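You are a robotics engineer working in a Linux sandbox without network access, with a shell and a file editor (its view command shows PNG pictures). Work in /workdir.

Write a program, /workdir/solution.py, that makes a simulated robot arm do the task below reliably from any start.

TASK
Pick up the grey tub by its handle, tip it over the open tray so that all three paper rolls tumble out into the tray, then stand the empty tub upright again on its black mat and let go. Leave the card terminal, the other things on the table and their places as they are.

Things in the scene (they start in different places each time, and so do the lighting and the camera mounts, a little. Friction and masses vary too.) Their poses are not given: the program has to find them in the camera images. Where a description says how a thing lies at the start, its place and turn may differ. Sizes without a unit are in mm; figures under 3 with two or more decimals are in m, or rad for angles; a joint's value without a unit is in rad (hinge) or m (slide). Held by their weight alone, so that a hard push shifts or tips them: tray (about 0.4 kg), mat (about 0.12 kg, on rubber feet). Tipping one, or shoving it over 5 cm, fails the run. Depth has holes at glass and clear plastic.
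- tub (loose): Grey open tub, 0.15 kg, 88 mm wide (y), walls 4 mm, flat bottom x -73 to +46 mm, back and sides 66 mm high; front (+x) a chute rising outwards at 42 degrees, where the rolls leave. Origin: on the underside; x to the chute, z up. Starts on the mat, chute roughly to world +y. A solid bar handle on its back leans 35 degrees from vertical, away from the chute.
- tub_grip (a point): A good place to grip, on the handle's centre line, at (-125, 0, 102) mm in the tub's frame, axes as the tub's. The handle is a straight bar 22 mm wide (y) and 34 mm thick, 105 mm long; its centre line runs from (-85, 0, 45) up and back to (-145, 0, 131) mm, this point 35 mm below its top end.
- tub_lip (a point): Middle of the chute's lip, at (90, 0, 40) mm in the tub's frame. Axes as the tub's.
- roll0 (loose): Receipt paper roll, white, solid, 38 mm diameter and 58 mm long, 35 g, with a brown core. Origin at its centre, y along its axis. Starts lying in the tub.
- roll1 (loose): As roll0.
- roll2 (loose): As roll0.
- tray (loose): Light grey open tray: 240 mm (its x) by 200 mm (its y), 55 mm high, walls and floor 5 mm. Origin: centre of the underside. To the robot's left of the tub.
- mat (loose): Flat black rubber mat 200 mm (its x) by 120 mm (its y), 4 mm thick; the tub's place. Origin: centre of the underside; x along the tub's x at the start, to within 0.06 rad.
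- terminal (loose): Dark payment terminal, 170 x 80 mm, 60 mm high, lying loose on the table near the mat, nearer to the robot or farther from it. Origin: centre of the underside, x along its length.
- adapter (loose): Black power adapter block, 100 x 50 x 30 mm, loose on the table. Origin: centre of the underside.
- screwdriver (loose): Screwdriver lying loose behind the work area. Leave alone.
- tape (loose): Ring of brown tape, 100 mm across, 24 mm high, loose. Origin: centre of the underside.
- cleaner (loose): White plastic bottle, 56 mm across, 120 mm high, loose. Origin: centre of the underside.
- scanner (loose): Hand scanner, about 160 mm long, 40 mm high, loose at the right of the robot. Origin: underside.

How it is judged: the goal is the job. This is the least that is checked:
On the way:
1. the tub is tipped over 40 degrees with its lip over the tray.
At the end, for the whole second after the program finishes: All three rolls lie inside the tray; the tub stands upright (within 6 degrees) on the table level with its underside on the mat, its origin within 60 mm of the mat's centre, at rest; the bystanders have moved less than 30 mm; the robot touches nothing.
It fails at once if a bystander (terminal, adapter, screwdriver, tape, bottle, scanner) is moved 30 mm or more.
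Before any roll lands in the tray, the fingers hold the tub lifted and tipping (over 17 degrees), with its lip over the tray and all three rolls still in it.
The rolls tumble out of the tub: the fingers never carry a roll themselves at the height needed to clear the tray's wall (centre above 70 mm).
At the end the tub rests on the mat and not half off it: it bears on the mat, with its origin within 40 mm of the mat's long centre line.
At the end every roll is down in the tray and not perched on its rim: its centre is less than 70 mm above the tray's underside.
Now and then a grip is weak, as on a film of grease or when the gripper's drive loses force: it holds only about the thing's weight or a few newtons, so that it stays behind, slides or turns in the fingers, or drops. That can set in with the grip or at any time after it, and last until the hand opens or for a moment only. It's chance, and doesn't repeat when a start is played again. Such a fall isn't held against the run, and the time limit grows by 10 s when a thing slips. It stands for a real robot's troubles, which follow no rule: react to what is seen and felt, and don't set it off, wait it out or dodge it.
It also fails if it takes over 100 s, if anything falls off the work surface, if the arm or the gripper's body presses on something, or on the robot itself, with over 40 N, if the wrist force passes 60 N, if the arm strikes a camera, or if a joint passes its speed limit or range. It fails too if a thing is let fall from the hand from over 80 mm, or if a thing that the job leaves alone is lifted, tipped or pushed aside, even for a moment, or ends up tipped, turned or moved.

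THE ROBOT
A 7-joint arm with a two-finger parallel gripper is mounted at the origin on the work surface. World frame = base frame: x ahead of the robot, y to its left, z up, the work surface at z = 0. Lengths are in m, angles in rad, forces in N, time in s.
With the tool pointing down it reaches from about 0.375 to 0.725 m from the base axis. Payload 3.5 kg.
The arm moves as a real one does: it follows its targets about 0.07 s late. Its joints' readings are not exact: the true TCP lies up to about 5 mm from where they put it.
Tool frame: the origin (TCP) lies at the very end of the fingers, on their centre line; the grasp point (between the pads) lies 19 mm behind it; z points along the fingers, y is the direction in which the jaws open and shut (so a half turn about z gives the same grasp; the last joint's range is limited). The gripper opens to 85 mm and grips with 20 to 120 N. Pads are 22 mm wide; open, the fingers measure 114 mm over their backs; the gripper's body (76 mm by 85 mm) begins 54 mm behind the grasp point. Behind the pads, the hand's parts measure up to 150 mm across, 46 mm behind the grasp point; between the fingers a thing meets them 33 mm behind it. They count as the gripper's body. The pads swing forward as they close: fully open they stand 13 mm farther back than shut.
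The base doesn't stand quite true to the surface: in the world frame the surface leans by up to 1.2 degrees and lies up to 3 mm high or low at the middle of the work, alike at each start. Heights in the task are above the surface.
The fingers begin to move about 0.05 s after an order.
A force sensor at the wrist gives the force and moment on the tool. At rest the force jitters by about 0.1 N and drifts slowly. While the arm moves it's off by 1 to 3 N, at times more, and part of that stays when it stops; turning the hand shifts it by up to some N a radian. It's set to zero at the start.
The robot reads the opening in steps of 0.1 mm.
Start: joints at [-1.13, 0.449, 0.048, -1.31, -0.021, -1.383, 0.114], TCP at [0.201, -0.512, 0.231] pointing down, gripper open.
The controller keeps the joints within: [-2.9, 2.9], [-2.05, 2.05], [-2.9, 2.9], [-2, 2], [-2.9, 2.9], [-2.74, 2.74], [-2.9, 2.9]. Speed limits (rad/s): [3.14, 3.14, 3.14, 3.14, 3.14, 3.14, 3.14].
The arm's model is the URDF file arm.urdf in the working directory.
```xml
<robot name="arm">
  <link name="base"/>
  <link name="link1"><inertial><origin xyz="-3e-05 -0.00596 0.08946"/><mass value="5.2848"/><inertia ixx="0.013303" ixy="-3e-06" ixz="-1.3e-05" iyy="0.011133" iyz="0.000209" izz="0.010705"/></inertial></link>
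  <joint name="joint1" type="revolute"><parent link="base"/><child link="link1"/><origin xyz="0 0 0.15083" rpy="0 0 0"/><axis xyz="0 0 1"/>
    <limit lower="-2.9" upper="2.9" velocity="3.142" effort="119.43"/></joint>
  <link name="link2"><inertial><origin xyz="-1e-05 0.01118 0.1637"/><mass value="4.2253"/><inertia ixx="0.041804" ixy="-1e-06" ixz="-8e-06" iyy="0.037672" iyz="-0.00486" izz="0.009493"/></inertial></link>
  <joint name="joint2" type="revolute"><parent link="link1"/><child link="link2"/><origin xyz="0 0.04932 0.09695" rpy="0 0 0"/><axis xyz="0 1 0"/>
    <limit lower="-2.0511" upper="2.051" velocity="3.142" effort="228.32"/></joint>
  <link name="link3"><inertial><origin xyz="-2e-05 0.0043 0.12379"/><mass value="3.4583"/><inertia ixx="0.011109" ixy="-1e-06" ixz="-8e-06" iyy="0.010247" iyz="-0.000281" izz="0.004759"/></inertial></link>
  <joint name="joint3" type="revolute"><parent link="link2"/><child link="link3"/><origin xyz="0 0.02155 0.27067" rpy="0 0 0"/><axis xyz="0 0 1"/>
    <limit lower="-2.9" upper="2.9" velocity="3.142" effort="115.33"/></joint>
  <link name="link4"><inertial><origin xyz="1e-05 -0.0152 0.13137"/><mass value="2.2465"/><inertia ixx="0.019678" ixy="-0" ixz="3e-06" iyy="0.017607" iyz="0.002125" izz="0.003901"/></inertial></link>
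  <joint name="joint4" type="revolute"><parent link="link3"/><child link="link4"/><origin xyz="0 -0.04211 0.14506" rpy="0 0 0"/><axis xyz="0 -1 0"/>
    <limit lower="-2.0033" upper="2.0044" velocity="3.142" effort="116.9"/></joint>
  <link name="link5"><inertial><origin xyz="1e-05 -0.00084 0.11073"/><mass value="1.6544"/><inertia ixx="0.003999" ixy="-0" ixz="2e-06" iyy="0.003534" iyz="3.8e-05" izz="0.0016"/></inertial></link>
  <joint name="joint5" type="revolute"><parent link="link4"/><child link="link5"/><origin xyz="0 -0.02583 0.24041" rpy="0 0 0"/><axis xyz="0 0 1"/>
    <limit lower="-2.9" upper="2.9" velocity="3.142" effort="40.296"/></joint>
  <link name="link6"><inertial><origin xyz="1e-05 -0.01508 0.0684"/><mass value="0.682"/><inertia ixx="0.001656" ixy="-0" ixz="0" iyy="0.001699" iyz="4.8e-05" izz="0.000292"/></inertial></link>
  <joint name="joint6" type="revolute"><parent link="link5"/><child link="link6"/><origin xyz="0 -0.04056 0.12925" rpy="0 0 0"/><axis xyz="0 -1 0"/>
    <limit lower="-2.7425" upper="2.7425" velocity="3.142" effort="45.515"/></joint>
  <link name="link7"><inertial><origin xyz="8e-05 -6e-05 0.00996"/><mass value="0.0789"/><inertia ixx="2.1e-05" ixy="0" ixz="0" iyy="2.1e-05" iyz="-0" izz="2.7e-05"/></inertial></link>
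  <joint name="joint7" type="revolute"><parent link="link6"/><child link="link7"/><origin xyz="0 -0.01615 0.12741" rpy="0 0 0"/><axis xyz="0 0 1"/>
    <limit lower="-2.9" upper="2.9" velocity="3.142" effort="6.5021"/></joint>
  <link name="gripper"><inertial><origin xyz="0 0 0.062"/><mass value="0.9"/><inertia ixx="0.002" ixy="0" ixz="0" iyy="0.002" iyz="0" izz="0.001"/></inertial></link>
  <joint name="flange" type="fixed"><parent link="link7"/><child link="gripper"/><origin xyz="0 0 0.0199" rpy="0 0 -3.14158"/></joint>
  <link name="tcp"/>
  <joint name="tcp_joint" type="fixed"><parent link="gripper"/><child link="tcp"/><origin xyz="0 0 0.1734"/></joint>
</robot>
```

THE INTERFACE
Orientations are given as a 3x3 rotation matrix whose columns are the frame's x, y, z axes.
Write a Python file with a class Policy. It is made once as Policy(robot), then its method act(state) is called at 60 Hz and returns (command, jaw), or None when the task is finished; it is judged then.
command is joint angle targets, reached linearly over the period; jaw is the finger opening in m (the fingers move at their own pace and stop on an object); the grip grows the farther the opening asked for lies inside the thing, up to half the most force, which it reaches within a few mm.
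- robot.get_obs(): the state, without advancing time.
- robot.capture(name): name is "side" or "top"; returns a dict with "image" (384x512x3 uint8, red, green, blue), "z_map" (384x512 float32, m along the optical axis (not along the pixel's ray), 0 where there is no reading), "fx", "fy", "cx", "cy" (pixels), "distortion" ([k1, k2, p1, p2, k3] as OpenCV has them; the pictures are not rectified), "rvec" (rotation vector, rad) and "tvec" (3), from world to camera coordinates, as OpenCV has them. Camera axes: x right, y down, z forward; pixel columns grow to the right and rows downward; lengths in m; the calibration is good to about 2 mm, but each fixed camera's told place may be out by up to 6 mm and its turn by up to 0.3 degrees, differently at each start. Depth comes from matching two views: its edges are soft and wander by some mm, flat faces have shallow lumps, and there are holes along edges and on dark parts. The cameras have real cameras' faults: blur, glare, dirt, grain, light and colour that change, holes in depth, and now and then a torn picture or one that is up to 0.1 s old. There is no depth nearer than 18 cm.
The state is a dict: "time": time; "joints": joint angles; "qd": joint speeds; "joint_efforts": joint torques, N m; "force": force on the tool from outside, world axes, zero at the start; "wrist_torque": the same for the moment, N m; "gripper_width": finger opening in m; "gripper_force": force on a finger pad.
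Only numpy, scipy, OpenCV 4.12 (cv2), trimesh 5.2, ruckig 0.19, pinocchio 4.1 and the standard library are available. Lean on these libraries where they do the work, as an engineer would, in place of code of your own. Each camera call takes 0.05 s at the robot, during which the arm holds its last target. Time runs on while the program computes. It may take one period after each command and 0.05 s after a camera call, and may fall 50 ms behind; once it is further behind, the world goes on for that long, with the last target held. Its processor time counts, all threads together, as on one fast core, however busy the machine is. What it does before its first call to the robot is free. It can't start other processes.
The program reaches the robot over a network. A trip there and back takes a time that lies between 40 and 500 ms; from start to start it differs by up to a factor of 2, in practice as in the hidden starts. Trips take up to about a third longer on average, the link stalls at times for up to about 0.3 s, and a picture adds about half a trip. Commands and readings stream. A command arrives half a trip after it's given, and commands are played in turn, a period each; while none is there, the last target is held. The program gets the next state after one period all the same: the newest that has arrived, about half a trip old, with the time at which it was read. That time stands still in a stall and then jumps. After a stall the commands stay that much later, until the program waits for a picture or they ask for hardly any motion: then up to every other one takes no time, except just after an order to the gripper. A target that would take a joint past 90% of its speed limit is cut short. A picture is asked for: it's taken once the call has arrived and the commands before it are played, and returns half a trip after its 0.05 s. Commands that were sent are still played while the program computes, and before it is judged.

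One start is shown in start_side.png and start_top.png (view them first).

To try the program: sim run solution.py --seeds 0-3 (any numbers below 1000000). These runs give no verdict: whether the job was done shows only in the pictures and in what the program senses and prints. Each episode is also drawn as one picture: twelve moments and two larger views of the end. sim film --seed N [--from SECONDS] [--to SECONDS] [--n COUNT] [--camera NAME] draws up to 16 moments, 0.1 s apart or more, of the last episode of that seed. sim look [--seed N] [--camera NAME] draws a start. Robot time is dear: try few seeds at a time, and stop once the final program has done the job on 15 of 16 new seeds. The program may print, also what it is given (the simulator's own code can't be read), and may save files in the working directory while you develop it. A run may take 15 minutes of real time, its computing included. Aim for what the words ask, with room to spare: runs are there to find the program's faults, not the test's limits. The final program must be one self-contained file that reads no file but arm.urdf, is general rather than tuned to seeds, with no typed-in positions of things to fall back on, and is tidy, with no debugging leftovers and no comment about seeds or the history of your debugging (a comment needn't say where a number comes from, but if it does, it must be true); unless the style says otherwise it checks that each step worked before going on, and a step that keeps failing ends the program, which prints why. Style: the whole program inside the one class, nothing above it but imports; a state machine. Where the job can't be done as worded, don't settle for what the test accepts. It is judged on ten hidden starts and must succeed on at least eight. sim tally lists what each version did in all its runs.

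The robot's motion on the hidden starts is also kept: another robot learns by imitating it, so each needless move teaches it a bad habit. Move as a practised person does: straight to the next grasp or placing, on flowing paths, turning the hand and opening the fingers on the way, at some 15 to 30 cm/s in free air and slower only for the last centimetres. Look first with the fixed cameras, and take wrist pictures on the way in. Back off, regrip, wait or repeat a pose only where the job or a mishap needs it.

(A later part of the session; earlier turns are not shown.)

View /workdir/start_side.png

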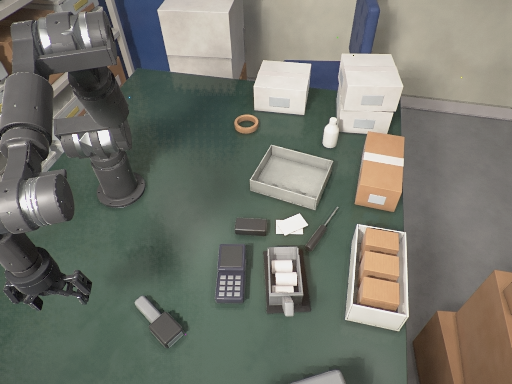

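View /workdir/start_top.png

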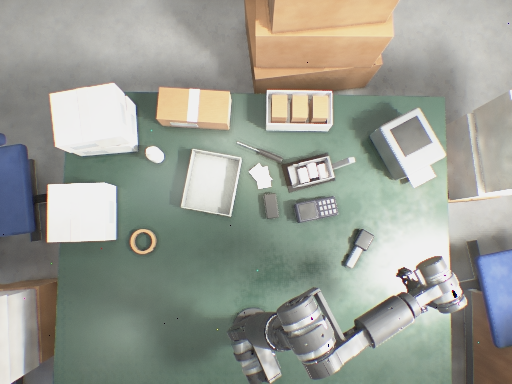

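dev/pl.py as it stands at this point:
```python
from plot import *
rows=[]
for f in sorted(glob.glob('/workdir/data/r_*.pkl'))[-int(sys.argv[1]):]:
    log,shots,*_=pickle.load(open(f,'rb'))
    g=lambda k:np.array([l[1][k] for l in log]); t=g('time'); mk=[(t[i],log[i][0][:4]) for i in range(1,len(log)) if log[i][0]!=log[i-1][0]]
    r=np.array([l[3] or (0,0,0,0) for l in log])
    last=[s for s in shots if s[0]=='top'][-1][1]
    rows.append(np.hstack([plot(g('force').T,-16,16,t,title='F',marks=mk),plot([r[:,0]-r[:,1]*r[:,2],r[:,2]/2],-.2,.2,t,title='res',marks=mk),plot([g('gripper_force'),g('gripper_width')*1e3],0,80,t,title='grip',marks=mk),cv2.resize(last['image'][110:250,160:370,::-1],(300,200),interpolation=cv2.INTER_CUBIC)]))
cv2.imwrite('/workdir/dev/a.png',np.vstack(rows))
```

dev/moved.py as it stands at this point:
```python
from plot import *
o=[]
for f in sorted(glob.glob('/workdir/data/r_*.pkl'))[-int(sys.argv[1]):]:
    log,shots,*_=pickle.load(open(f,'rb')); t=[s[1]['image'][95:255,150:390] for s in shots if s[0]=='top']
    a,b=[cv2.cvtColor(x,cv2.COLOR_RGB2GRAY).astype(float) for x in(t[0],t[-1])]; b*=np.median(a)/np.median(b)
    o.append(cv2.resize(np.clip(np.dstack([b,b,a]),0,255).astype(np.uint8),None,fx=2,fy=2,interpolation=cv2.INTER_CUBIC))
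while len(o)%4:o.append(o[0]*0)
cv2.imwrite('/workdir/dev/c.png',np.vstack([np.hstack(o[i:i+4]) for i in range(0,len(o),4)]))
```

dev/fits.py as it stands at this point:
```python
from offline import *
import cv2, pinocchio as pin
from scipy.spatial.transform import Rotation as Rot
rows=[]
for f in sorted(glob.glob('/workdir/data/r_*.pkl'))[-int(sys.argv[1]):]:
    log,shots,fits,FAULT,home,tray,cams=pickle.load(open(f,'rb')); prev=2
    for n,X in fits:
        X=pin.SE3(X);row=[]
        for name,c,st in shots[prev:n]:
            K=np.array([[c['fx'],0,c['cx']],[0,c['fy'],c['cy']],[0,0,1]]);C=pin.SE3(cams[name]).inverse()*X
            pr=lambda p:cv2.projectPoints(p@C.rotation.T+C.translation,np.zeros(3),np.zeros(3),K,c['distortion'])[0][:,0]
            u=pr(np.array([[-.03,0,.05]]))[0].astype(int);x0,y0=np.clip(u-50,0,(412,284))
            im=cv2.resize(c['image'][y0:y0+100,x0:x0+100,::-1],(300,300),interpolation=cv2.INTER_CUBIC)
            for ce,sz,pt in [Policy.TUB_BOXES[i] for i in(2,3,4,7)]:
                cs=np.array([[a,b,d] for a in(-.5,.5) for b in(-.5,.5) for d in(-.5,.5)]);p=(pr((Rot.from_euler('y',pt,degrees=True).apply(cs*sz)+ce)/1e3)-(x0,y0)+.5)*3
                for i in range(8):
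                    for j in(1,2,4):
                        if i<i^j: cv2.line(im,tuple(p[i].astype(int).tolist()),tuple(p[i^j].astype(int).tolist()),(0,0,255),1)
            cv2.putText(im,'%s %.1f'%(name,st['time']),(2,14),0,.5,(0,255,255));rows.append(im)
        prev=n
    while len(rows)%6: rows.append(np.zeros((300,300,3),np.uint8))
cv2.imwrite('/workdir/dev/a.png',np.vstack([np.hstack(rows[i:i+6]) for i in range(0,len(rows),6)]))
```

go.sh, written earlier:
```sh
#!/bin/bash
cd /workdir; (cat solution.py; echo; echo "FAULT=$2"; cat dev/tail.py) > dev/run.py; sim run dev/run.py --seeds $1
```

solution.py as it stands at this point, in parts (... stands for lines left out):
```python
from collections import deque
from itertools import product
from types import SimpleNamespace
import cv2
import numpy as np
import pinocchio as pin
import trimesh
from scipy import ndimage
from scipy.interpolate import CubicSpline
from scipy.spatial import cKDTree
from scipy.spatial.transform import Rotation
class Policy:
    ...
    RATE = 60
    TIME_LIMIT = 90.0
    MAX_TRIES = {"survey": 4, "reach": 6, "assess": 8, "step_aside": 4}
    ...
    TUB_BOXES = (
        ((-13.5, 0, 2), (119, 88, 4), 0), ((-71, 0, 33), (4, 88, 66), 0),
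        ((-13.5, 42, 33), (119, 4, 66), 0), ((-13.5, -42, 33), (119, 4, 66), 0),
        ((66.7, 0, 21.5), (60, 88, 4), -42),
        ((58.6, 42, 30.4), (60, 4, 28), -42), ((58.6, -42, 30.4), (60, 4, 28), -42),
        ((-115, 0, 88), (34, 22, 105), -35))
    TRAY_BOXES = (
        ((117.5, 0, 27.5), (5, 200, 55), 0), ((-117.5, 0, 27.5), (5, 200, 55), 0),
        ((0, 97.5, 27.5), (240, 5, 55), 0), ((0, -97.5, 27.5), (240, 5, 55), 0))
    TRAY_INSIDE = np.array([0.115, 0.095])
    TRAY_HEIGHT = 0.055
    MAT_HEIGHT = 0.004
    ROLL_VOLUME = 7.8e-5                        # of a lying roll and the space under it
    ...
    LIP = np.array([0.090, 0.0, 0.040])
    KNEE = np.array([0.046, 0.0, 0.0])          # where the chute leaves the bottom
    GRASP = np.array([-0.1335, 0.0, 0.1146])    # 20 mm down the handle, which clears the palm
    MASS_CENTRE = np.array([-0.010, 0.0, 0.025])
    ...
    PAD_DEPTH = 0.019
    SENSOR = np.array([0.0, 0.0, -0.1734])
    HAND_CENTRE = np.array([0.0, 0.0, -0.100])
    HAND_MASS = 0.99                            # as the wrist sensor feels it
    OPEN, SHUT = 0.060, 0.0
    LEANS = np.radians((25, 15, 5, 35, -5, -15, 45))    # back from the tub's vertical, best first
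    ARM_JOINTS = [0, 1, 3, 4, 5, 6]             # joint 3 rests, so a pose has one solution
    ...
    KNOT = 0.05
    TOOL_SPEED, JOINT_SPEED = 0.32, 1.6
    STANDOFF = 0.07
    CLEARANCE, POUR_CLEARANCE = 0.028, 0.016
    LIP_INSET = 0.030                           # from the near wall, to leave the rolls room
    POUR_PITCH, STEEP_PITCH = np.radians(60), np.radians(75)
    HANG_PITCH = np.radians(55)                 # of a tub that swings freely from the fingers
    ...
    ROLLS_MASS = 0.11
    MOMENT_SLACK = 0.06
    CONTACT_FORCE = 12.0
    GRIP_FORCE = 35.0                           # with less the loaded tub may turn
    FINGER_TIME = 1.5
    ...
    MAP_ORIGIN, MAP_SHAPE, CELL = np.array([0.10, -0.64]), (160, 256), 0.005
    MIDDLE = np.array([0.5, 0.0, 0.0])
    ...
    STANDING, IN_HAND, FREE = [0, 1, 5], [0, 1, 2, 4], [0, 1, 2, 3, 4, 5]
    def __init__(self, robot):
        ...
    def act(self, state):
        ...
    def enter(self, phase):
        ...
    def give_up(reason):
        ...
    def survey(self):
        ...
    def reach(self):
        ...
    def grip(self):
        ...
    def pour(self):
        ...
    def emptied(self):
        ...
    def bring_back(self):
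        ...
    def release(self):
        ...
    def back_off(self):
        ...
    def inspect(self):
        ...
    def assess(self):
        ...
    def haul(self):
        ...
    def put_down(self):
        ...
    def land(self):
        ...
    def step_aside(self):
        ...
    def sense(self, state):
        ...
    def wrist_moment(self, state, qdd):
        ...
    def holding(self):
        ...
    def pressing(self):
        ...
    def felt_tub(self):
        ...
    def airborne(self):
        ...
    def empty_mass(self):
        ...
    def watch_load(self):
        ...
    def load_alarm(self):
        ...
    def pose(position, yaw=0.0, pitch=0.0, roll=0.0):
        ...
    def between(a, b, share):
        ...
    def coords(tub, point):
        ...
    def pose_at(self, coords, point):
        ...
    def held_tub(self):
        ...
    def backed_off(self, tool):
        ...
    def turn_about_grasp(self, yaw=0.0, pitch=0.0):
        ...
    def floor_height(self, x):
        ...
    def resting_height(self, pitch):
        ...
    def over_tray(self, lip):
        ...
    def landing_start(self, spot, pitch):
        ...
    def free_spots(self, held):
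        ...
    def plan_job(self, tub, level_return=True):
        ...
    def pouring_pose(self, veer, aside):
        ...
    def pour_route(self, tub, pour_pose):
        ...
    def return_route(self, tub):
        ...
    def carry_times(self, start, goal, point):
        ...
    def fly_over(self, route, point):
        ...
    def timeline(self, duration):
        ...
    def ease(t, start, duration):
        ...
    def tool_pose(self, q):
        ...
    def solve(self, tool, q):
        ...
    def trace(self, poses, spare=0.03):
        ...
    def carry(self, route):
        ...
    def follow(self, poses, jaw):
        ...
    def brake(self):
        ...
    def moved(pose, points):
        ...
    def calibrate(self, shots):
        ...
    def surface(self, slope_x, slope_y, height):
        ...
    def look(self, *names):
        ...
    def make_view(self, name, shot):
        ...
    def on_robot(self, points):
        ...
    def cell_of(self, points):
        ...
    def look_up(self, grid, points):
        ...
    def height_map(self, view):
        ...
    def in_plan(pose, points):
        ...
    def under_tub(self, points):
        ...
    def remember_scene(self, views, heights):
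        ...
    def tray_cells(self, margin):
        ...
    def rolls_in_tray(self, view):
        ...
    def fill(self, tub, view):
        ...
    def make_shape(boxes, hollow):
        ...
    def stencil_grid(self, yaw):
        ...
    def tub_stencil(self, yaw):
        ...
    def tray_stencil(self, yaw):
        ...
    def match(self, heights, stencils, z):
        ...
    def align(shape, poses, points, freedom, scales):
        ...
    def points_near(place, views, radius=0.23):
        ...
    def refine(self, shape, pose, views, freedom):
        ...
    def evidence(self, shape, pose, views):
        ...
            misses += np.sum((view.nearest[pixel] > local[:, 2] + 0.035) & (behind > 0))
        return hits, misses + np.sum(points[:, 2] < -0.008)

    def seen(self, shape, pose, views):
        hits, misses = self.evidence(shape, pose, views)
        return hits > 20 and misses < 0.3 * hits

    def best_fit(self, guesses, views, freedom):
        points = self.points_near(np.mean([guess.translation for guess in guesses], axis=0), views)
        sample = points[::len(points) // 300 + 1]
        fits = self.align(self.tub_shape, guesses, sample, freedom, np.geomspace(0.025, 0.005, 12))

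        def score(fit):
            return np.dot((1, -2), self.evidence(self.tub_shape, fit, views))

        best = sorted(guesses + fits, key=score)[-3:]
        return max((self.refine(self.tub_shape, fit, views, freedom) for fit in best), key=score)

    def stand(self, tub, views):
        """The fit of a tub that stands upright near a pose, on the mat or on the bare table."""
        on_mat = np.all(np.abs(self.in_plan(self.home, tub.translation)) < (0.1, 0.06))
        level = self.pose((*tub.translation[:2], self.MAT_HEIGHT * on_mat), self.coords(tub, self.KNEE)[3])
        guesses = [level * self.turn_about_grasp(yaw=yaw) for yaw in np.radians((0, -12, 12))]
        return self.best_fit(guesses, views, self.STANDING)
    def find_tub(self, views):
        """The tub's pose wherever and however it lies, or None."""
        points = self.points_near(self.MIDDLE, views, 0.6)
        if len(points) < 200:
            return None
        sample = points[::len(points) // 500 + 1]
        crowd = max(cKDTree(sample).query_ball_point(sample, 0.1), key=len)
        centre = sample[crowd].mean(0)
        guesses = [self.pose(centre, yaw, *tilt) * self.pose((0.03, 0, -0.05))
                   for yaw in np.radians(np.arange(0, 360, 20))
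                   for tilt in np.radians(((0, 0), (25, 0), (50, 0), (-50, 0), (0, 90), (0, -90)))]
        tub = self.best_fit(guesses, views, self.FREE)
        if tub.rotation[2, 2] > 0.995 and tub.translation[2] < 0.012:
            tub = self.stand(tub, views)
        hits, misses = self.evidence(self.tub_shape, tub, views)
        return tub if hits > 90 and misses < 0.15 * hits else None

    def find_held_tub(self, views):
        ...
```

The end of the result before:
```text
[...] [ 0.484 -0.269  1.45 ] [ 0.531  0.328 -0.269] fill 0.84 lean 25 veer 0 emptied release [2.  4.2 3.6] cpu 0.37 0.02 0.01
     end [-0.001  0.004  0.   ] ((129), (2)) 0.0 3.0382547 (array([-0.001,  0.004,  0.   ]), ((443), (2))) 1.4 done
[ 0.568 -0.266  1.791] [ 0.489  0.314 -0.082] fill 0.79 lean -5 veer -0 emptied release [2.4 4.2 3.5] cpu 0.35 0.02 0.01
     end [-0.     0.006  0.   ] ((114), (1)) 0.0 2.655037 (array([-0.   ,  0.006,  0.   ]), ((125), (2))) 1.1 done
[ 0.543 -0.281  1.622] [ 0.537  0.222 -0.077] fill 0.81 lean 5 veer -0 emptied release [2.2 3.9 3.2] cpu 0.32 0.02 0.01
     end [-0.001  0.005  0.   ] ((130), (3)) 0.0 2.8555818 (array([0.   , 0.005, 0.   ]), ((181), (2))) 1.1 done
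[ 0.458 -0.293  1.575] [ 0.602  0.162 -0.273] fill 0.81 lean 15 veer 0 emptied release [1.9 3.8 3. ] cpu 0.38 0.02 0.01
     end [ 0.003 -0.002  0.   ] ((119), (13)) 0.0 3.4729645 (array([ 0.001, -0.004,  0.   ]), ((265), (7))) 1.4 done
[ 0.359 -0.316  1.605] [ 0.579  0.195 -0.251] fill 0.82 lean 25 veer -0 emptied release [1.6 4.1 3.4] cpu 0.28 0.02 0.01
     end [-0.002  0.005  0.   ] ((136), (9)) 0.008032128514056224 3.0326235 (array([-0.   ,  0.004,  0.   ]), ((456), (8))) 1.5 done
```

```bash
cd /workdir; python3 - <<'E'
s=open('solution.py').read()
def sub(a,b,new):
    global s
    i=s.index(a);j=s.index(b,i);s=s[:i]+new+s[j:]
def rep(a,b,n=1):
    global s
    assert s.count(a)==n,(a,s.count(a)); s=s.replace(a,b)
rep('''
        def score(fit):
            return np.dot((1, -2), self.evidence(self.tub_shape, fit, views))

        best = sorted(guesses + fits, key=score)[-3:]
        return max((self.refine(self.tub_shape, fit, views, freedom) for fit in best), key=score)
''','''        best = sorted(guesses + fits, key=lambda fit: self.score(fit, views))[-3:]
        return max((self.refine(self.tub_shape, fit, views, freedom) for fit in best),
                   key=lambda fit: self.score(fit, views))
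''')
rep('''    def best_fit(''','''    def score(self, tub, views):
        hits, misses = self.evidence(self.tub_shape, tub, views)
        return hits - 2 * misses

    def best_fit(''')
rep('''        if tub.rotation[2, 2] > 0.995 and tub.translation[2] < 0.012:
            tub = self.stand(tub, views)
''','''        upright = self.stand(tub, views)
        if tub.rotation[2, 2] > 0.98 and self.score(upright, views) > 0.65 * self.score(tub, views):
            tub = upright
''')
open('solution.py','w').write(s)
E
dev/go.sh 33 "('pour',2.6,99,-10)"; dev/go.sh 34 "('bring_back',0.8,99,-9)"; dev/go.sh 35 "('pour',0.0,99,-12)";  dev/go.sh 36 "('pour',1.7,99,-12)"; cd dev; python3 pl.py 4; cp a.png b.png; python3 moved.py 4; cd ..; python3 dev/fits.py 4
```

View /workdir/dev/b.png

View /workdir/dev/a.png

View /workdir/dev/c.png

```text
seed 33: ran (25.97 s, 0.96 s of it while the program computed)
  peaks (forces smoothed over 0.04 s; joint_speed as a share of its limit): {'wrist_N': 25.89, 'joint_speed': 0.4}
  printed:
      0.00 survey
      0.00 reach
      3.33 grip
      3.96 pour
      4.47 assess
    The tub is pitched 3 degrees; the grip is firm.
      5.22 pour
      fault on 8.03
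      9.32 emptied
      9.32 bring_back
      11.06 assess
    The tub is pitched 6 degrees; the grip is loose.
      11.99 haul
      14.52 land
      15.74 release
      16.34 back_off
      17.05 inspect
        tub [-0.054  0.003  0.    -0.098  0.     0.   ] False
      18.05 reach
      19.98 grip
      20.61 bring_back
      22.48 release
      22.83 back_off
      23.55 inspect
    Done: three rolls in the tray, the empty tub on its mat.
        tub [ 0.     0.003  0.    -0.02   0.     0.   ] False
seed 33 drawn, picture: /workdir/pics/film_44_33.png
1 run
seed 34: ran (15.18 s, 0.38 s of it while the program computed)
  peaks (forces smoothed over 0.04 s; joint_speed as a share of its limit): {'wrist_N': 8.59, 'joint_speed': 0.41}
  printed:
      0.00 survey
      0.00 reach
      3.29 grip
      3.90 pour
      7.10 emptied
      7.10 bring_back
      fault on 7.93
      9.24 assess
    The tub is pitched 4 degrees; the grip is loose.
      10.34 haul
      10.34 land
      11.48 release
      11.91 back_off
      12.68 inspect
    Done: three rolls in the tray, the empty tub on its mat.
        tub [-0.001 -0.001  0.     0.061 -0.     0.   ] False
seed 34 drawn, picture: /workdir/pics/film_45_34.png
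1 run
seed 35: ran (20.86 s, 0.82 s of it while the program computed)
  peaks (forces smoothed over 0.04 s; joint_speed as a share of its limit): {'wrist_N': 3.55, 'joint_speed': 0.37}
  printed:
      0.00 survey
      0.00 reach
      3.04 grip
      3.62 pour
      fault on 3.62
      4.65 assess
    The tub is pitched 12 degrees; the grip is loose.
      5.50 put_down
      5.50 land
      7.04 release
      7.39 back_off
      8.14 inspect
        tub [ 0.032 -0.008  0.     0.026 -0.     0.   ] True
      8.94 reach
      10.32 grip
      10.88 pour
      14.36 emptied
      14.36 bring_back
      17.21 release
      17.68 back_off
      18.38 inspect
    Done: three rolls in the tray, the empty tub on its mat.
        tub [ 0.001  0.005  0.    -0.019  0.     0.   ] False
seed 35 drawn, picture: /workdir/pics/film_46_35.png
1 run
seed 36: ran (25.82 s, 0.67 s of it while the program computed)
  peaks (forces smoothed over 0.04 s; joint_speed as a share of its limit): {'wrist_N': 5.64, 'joint_speed': 0.5}
  printed:
      0.00 survey
      0.00 reach
      3.63 grip
      4.26 pour
      fault on 5.91
      6.99 assess
    The tub is pitched 81 degrees; the grip is loose.
      7.92 put_down
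      7.92 land
      11.32 release
      11.74 back_off
      12.46 inspect
        tub [ 0.106  0.055 -0.004 -0.238  0.     0.   ] True
      13.43 reach
      14.93 grip
      15.52 pour
      19.02 emptied
      19.02 bring_back
      22.13 release
      22.61 back_off
      23.28 inspect
    Stopped: the tub is empty and back, but 0 rolls show in the tray
        tub [ 0.008  0.006  0.     0.    -0.     0.   ] False
seed 36 drawn, picture: /workdir/pics/film_47_36.png
1 run
```

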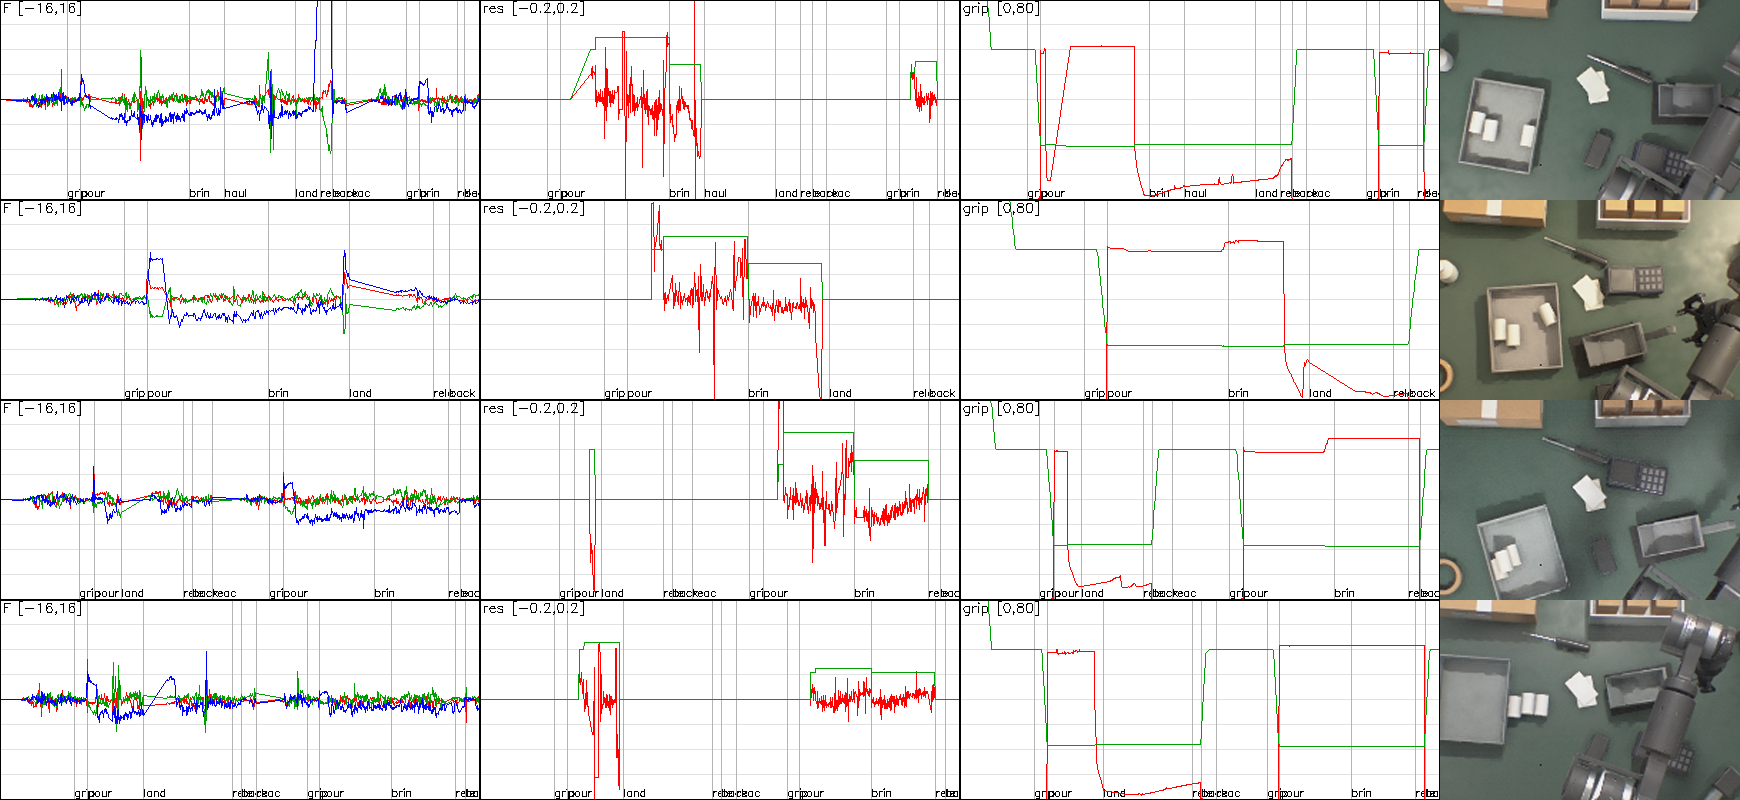

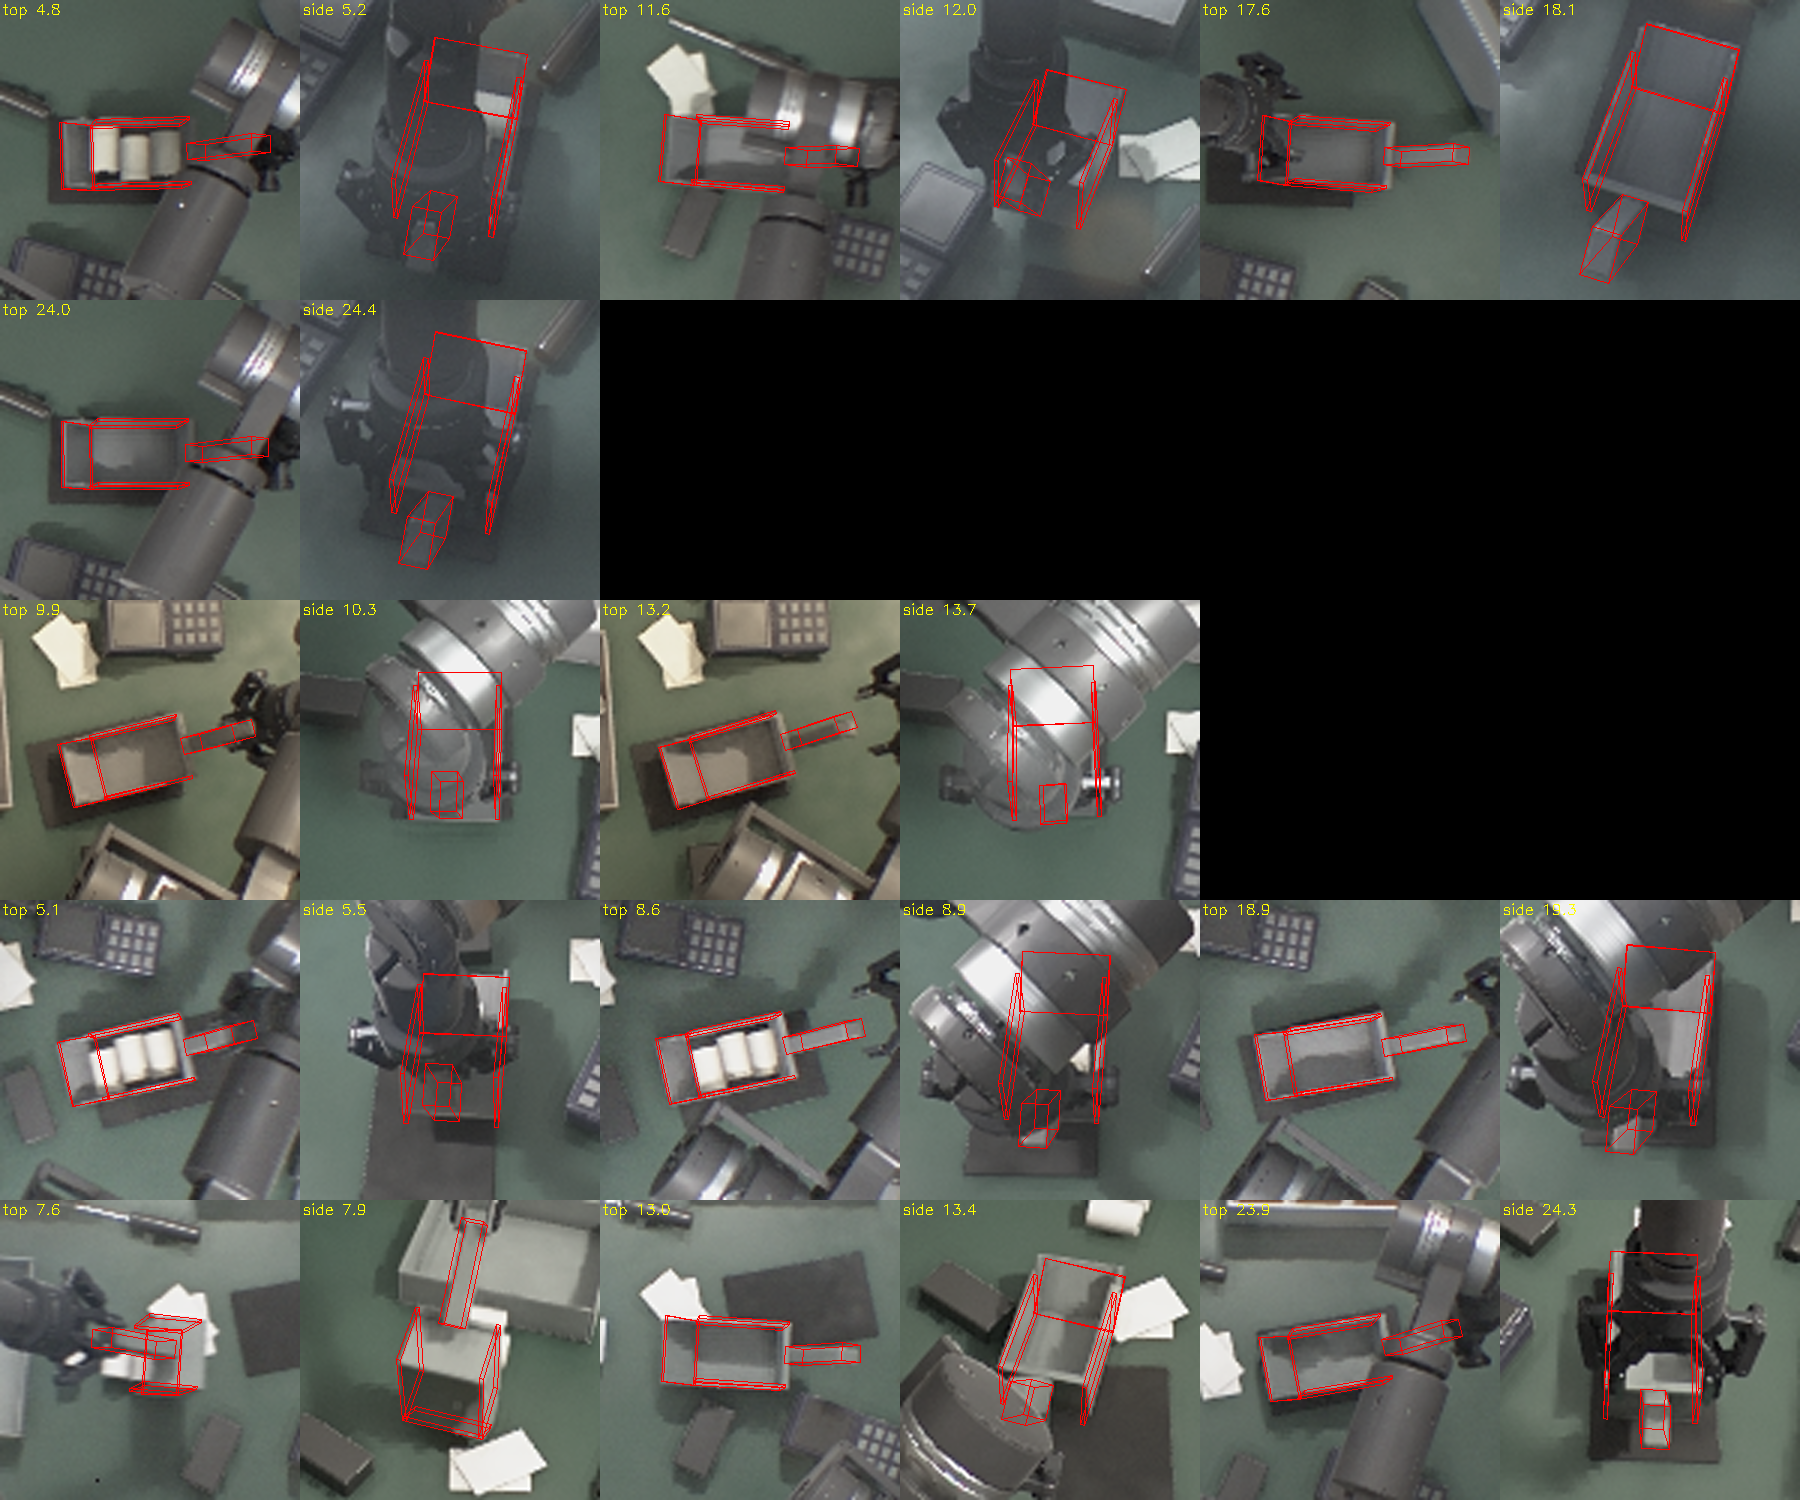

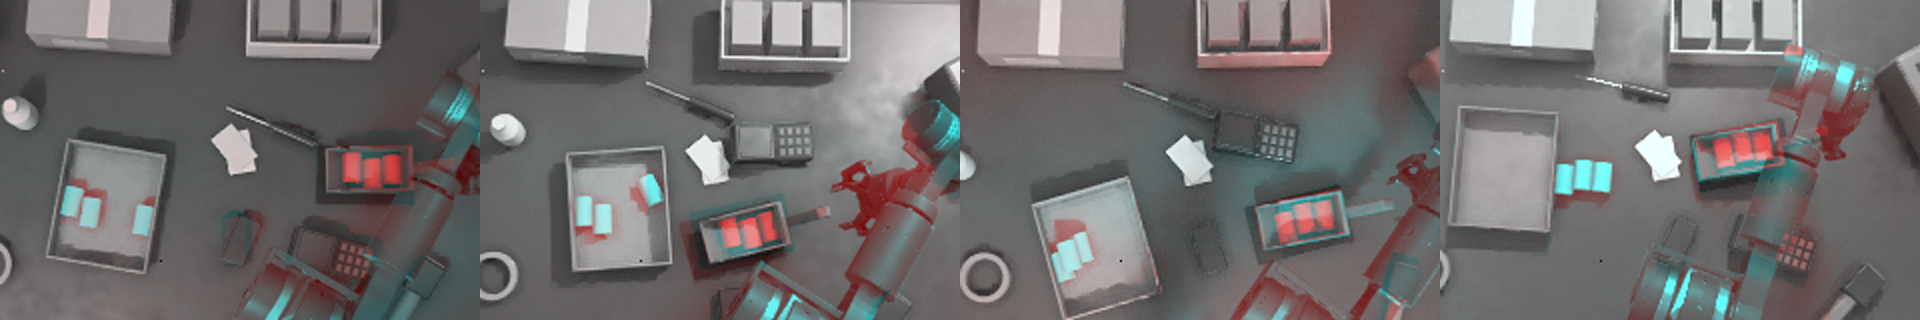

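```bash
cd /workdir; sim film --seed 33 --from 12.2 --to 16.8 --n 12 --camera side; python3 - <<'E'
import sys,pickle,glob,numpy as np
np.set_printoptions(precision=2,suppress=True)
log=pickle.load(open(sorted(glob.glob('/workdir/data/r_*.pkl'))[-4],'rb'))[0]
for l in log[::6]:
    s=l[1]
    if 14<s['time']<16.5: print(l[0],s['time'],s['force'],s['wrist_torque'],round(s['gripper_force'],1))
E
```

View /workdir/pics/part_2_33.png

```text
picture: /workdir/pics/part_2_33.png
haul 14.0583 [-0.6   0.58 -1.75] [ 0.88 -0.04 -0.02] 7.0
haul 14.1583 [ 0.12  0.84 -1.98] [ 0.88 -0.04 -0.01] 7.1
haul 14.25 [ 0.49  0.2  -1.96] [ 0.87 -0.03 -0.02] 7.2
haul 14.325 [ 0.04  0.01 -2.41] [ 0.87 -0.03 -0.01] 7.3
haul 14.4583 [ 0.03 -0.   -2.24] [ 0.85 -0.02  0.01] 7.4
land 14.5583 [-0.59 -0.99 -3.09] [ 0.86 -0.01 -0.  ] 7.5
land 14.65 [ 0.15 -0.03 -2.66] [ 0.89 -0.01  0.01] 7.6
land 14.7667 [-0.23 -0.17 -2.63] [0.8 0.  0. ] 7.7
land 14.8417 [-0.05 -0.07 -2.23] [ 0.83 -0.    0.  ] 7.8
land 14.95 [ 0.08 -0.07 -1.71] [ 0.87  0.01 -0.01] 7.9
land 15.0667 [-0.21  0.28 -1.88] [ 0.86  0.02 -0.03] 8.0
land 15.1583 [-0.65  0.08 -1.4 ] [ 0.85  0.01 -0.02] 8.0
land 15.2 [-0.19  0.08 -1.39] [ 0.83 -0.    0.  ] 8.1
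land 15.35 [-0.01  0.19 -1.74] [ 0.91 -0.01 -0.  ] 8.2
land 15.4417 [-0.86  0.31  5.64] [-0.23  0.05 -0.12] 8.8
land 15.5417 [-0.92  0.2   9.6 ] [-0.76  0.07 -0.14] 9.1
land 15.6333 [-0.83  0.31 18.72] [-2.15  0.01 -0.11] 9.9
land 15.6917 [-0.39 -0.64 18.83] [-2.33 -0.13  0.05] 11.1
release 15.8417 [ 0.17 -1.1  21.73] [-2.94 -0.29  0.24] 13.6
release 15.925 [ 0.89 -2.96 23.24] [-3.06 -0.36  0.31] 14.6
release 16.05 [ 0.43 -5.93 25.89] [-3.43 -0.44  0.4 ] 16.0
release 16.15 [ 2.38 -7.91 22.51] [-3.   -0.58  0.45] 15.8
release 16.2583 [ 2.73 -8.74 20.42] [-2.73 -0.65  0.42] 16.1
back_off 16.3583 [-1.44  3.04 -2.94] [ 0.76  0.06 -0.05] 0.0
back_off 16.4583 [-0.35 -0.5  -0.31] [ 0.44  0.02 -0.01] 0.0
```

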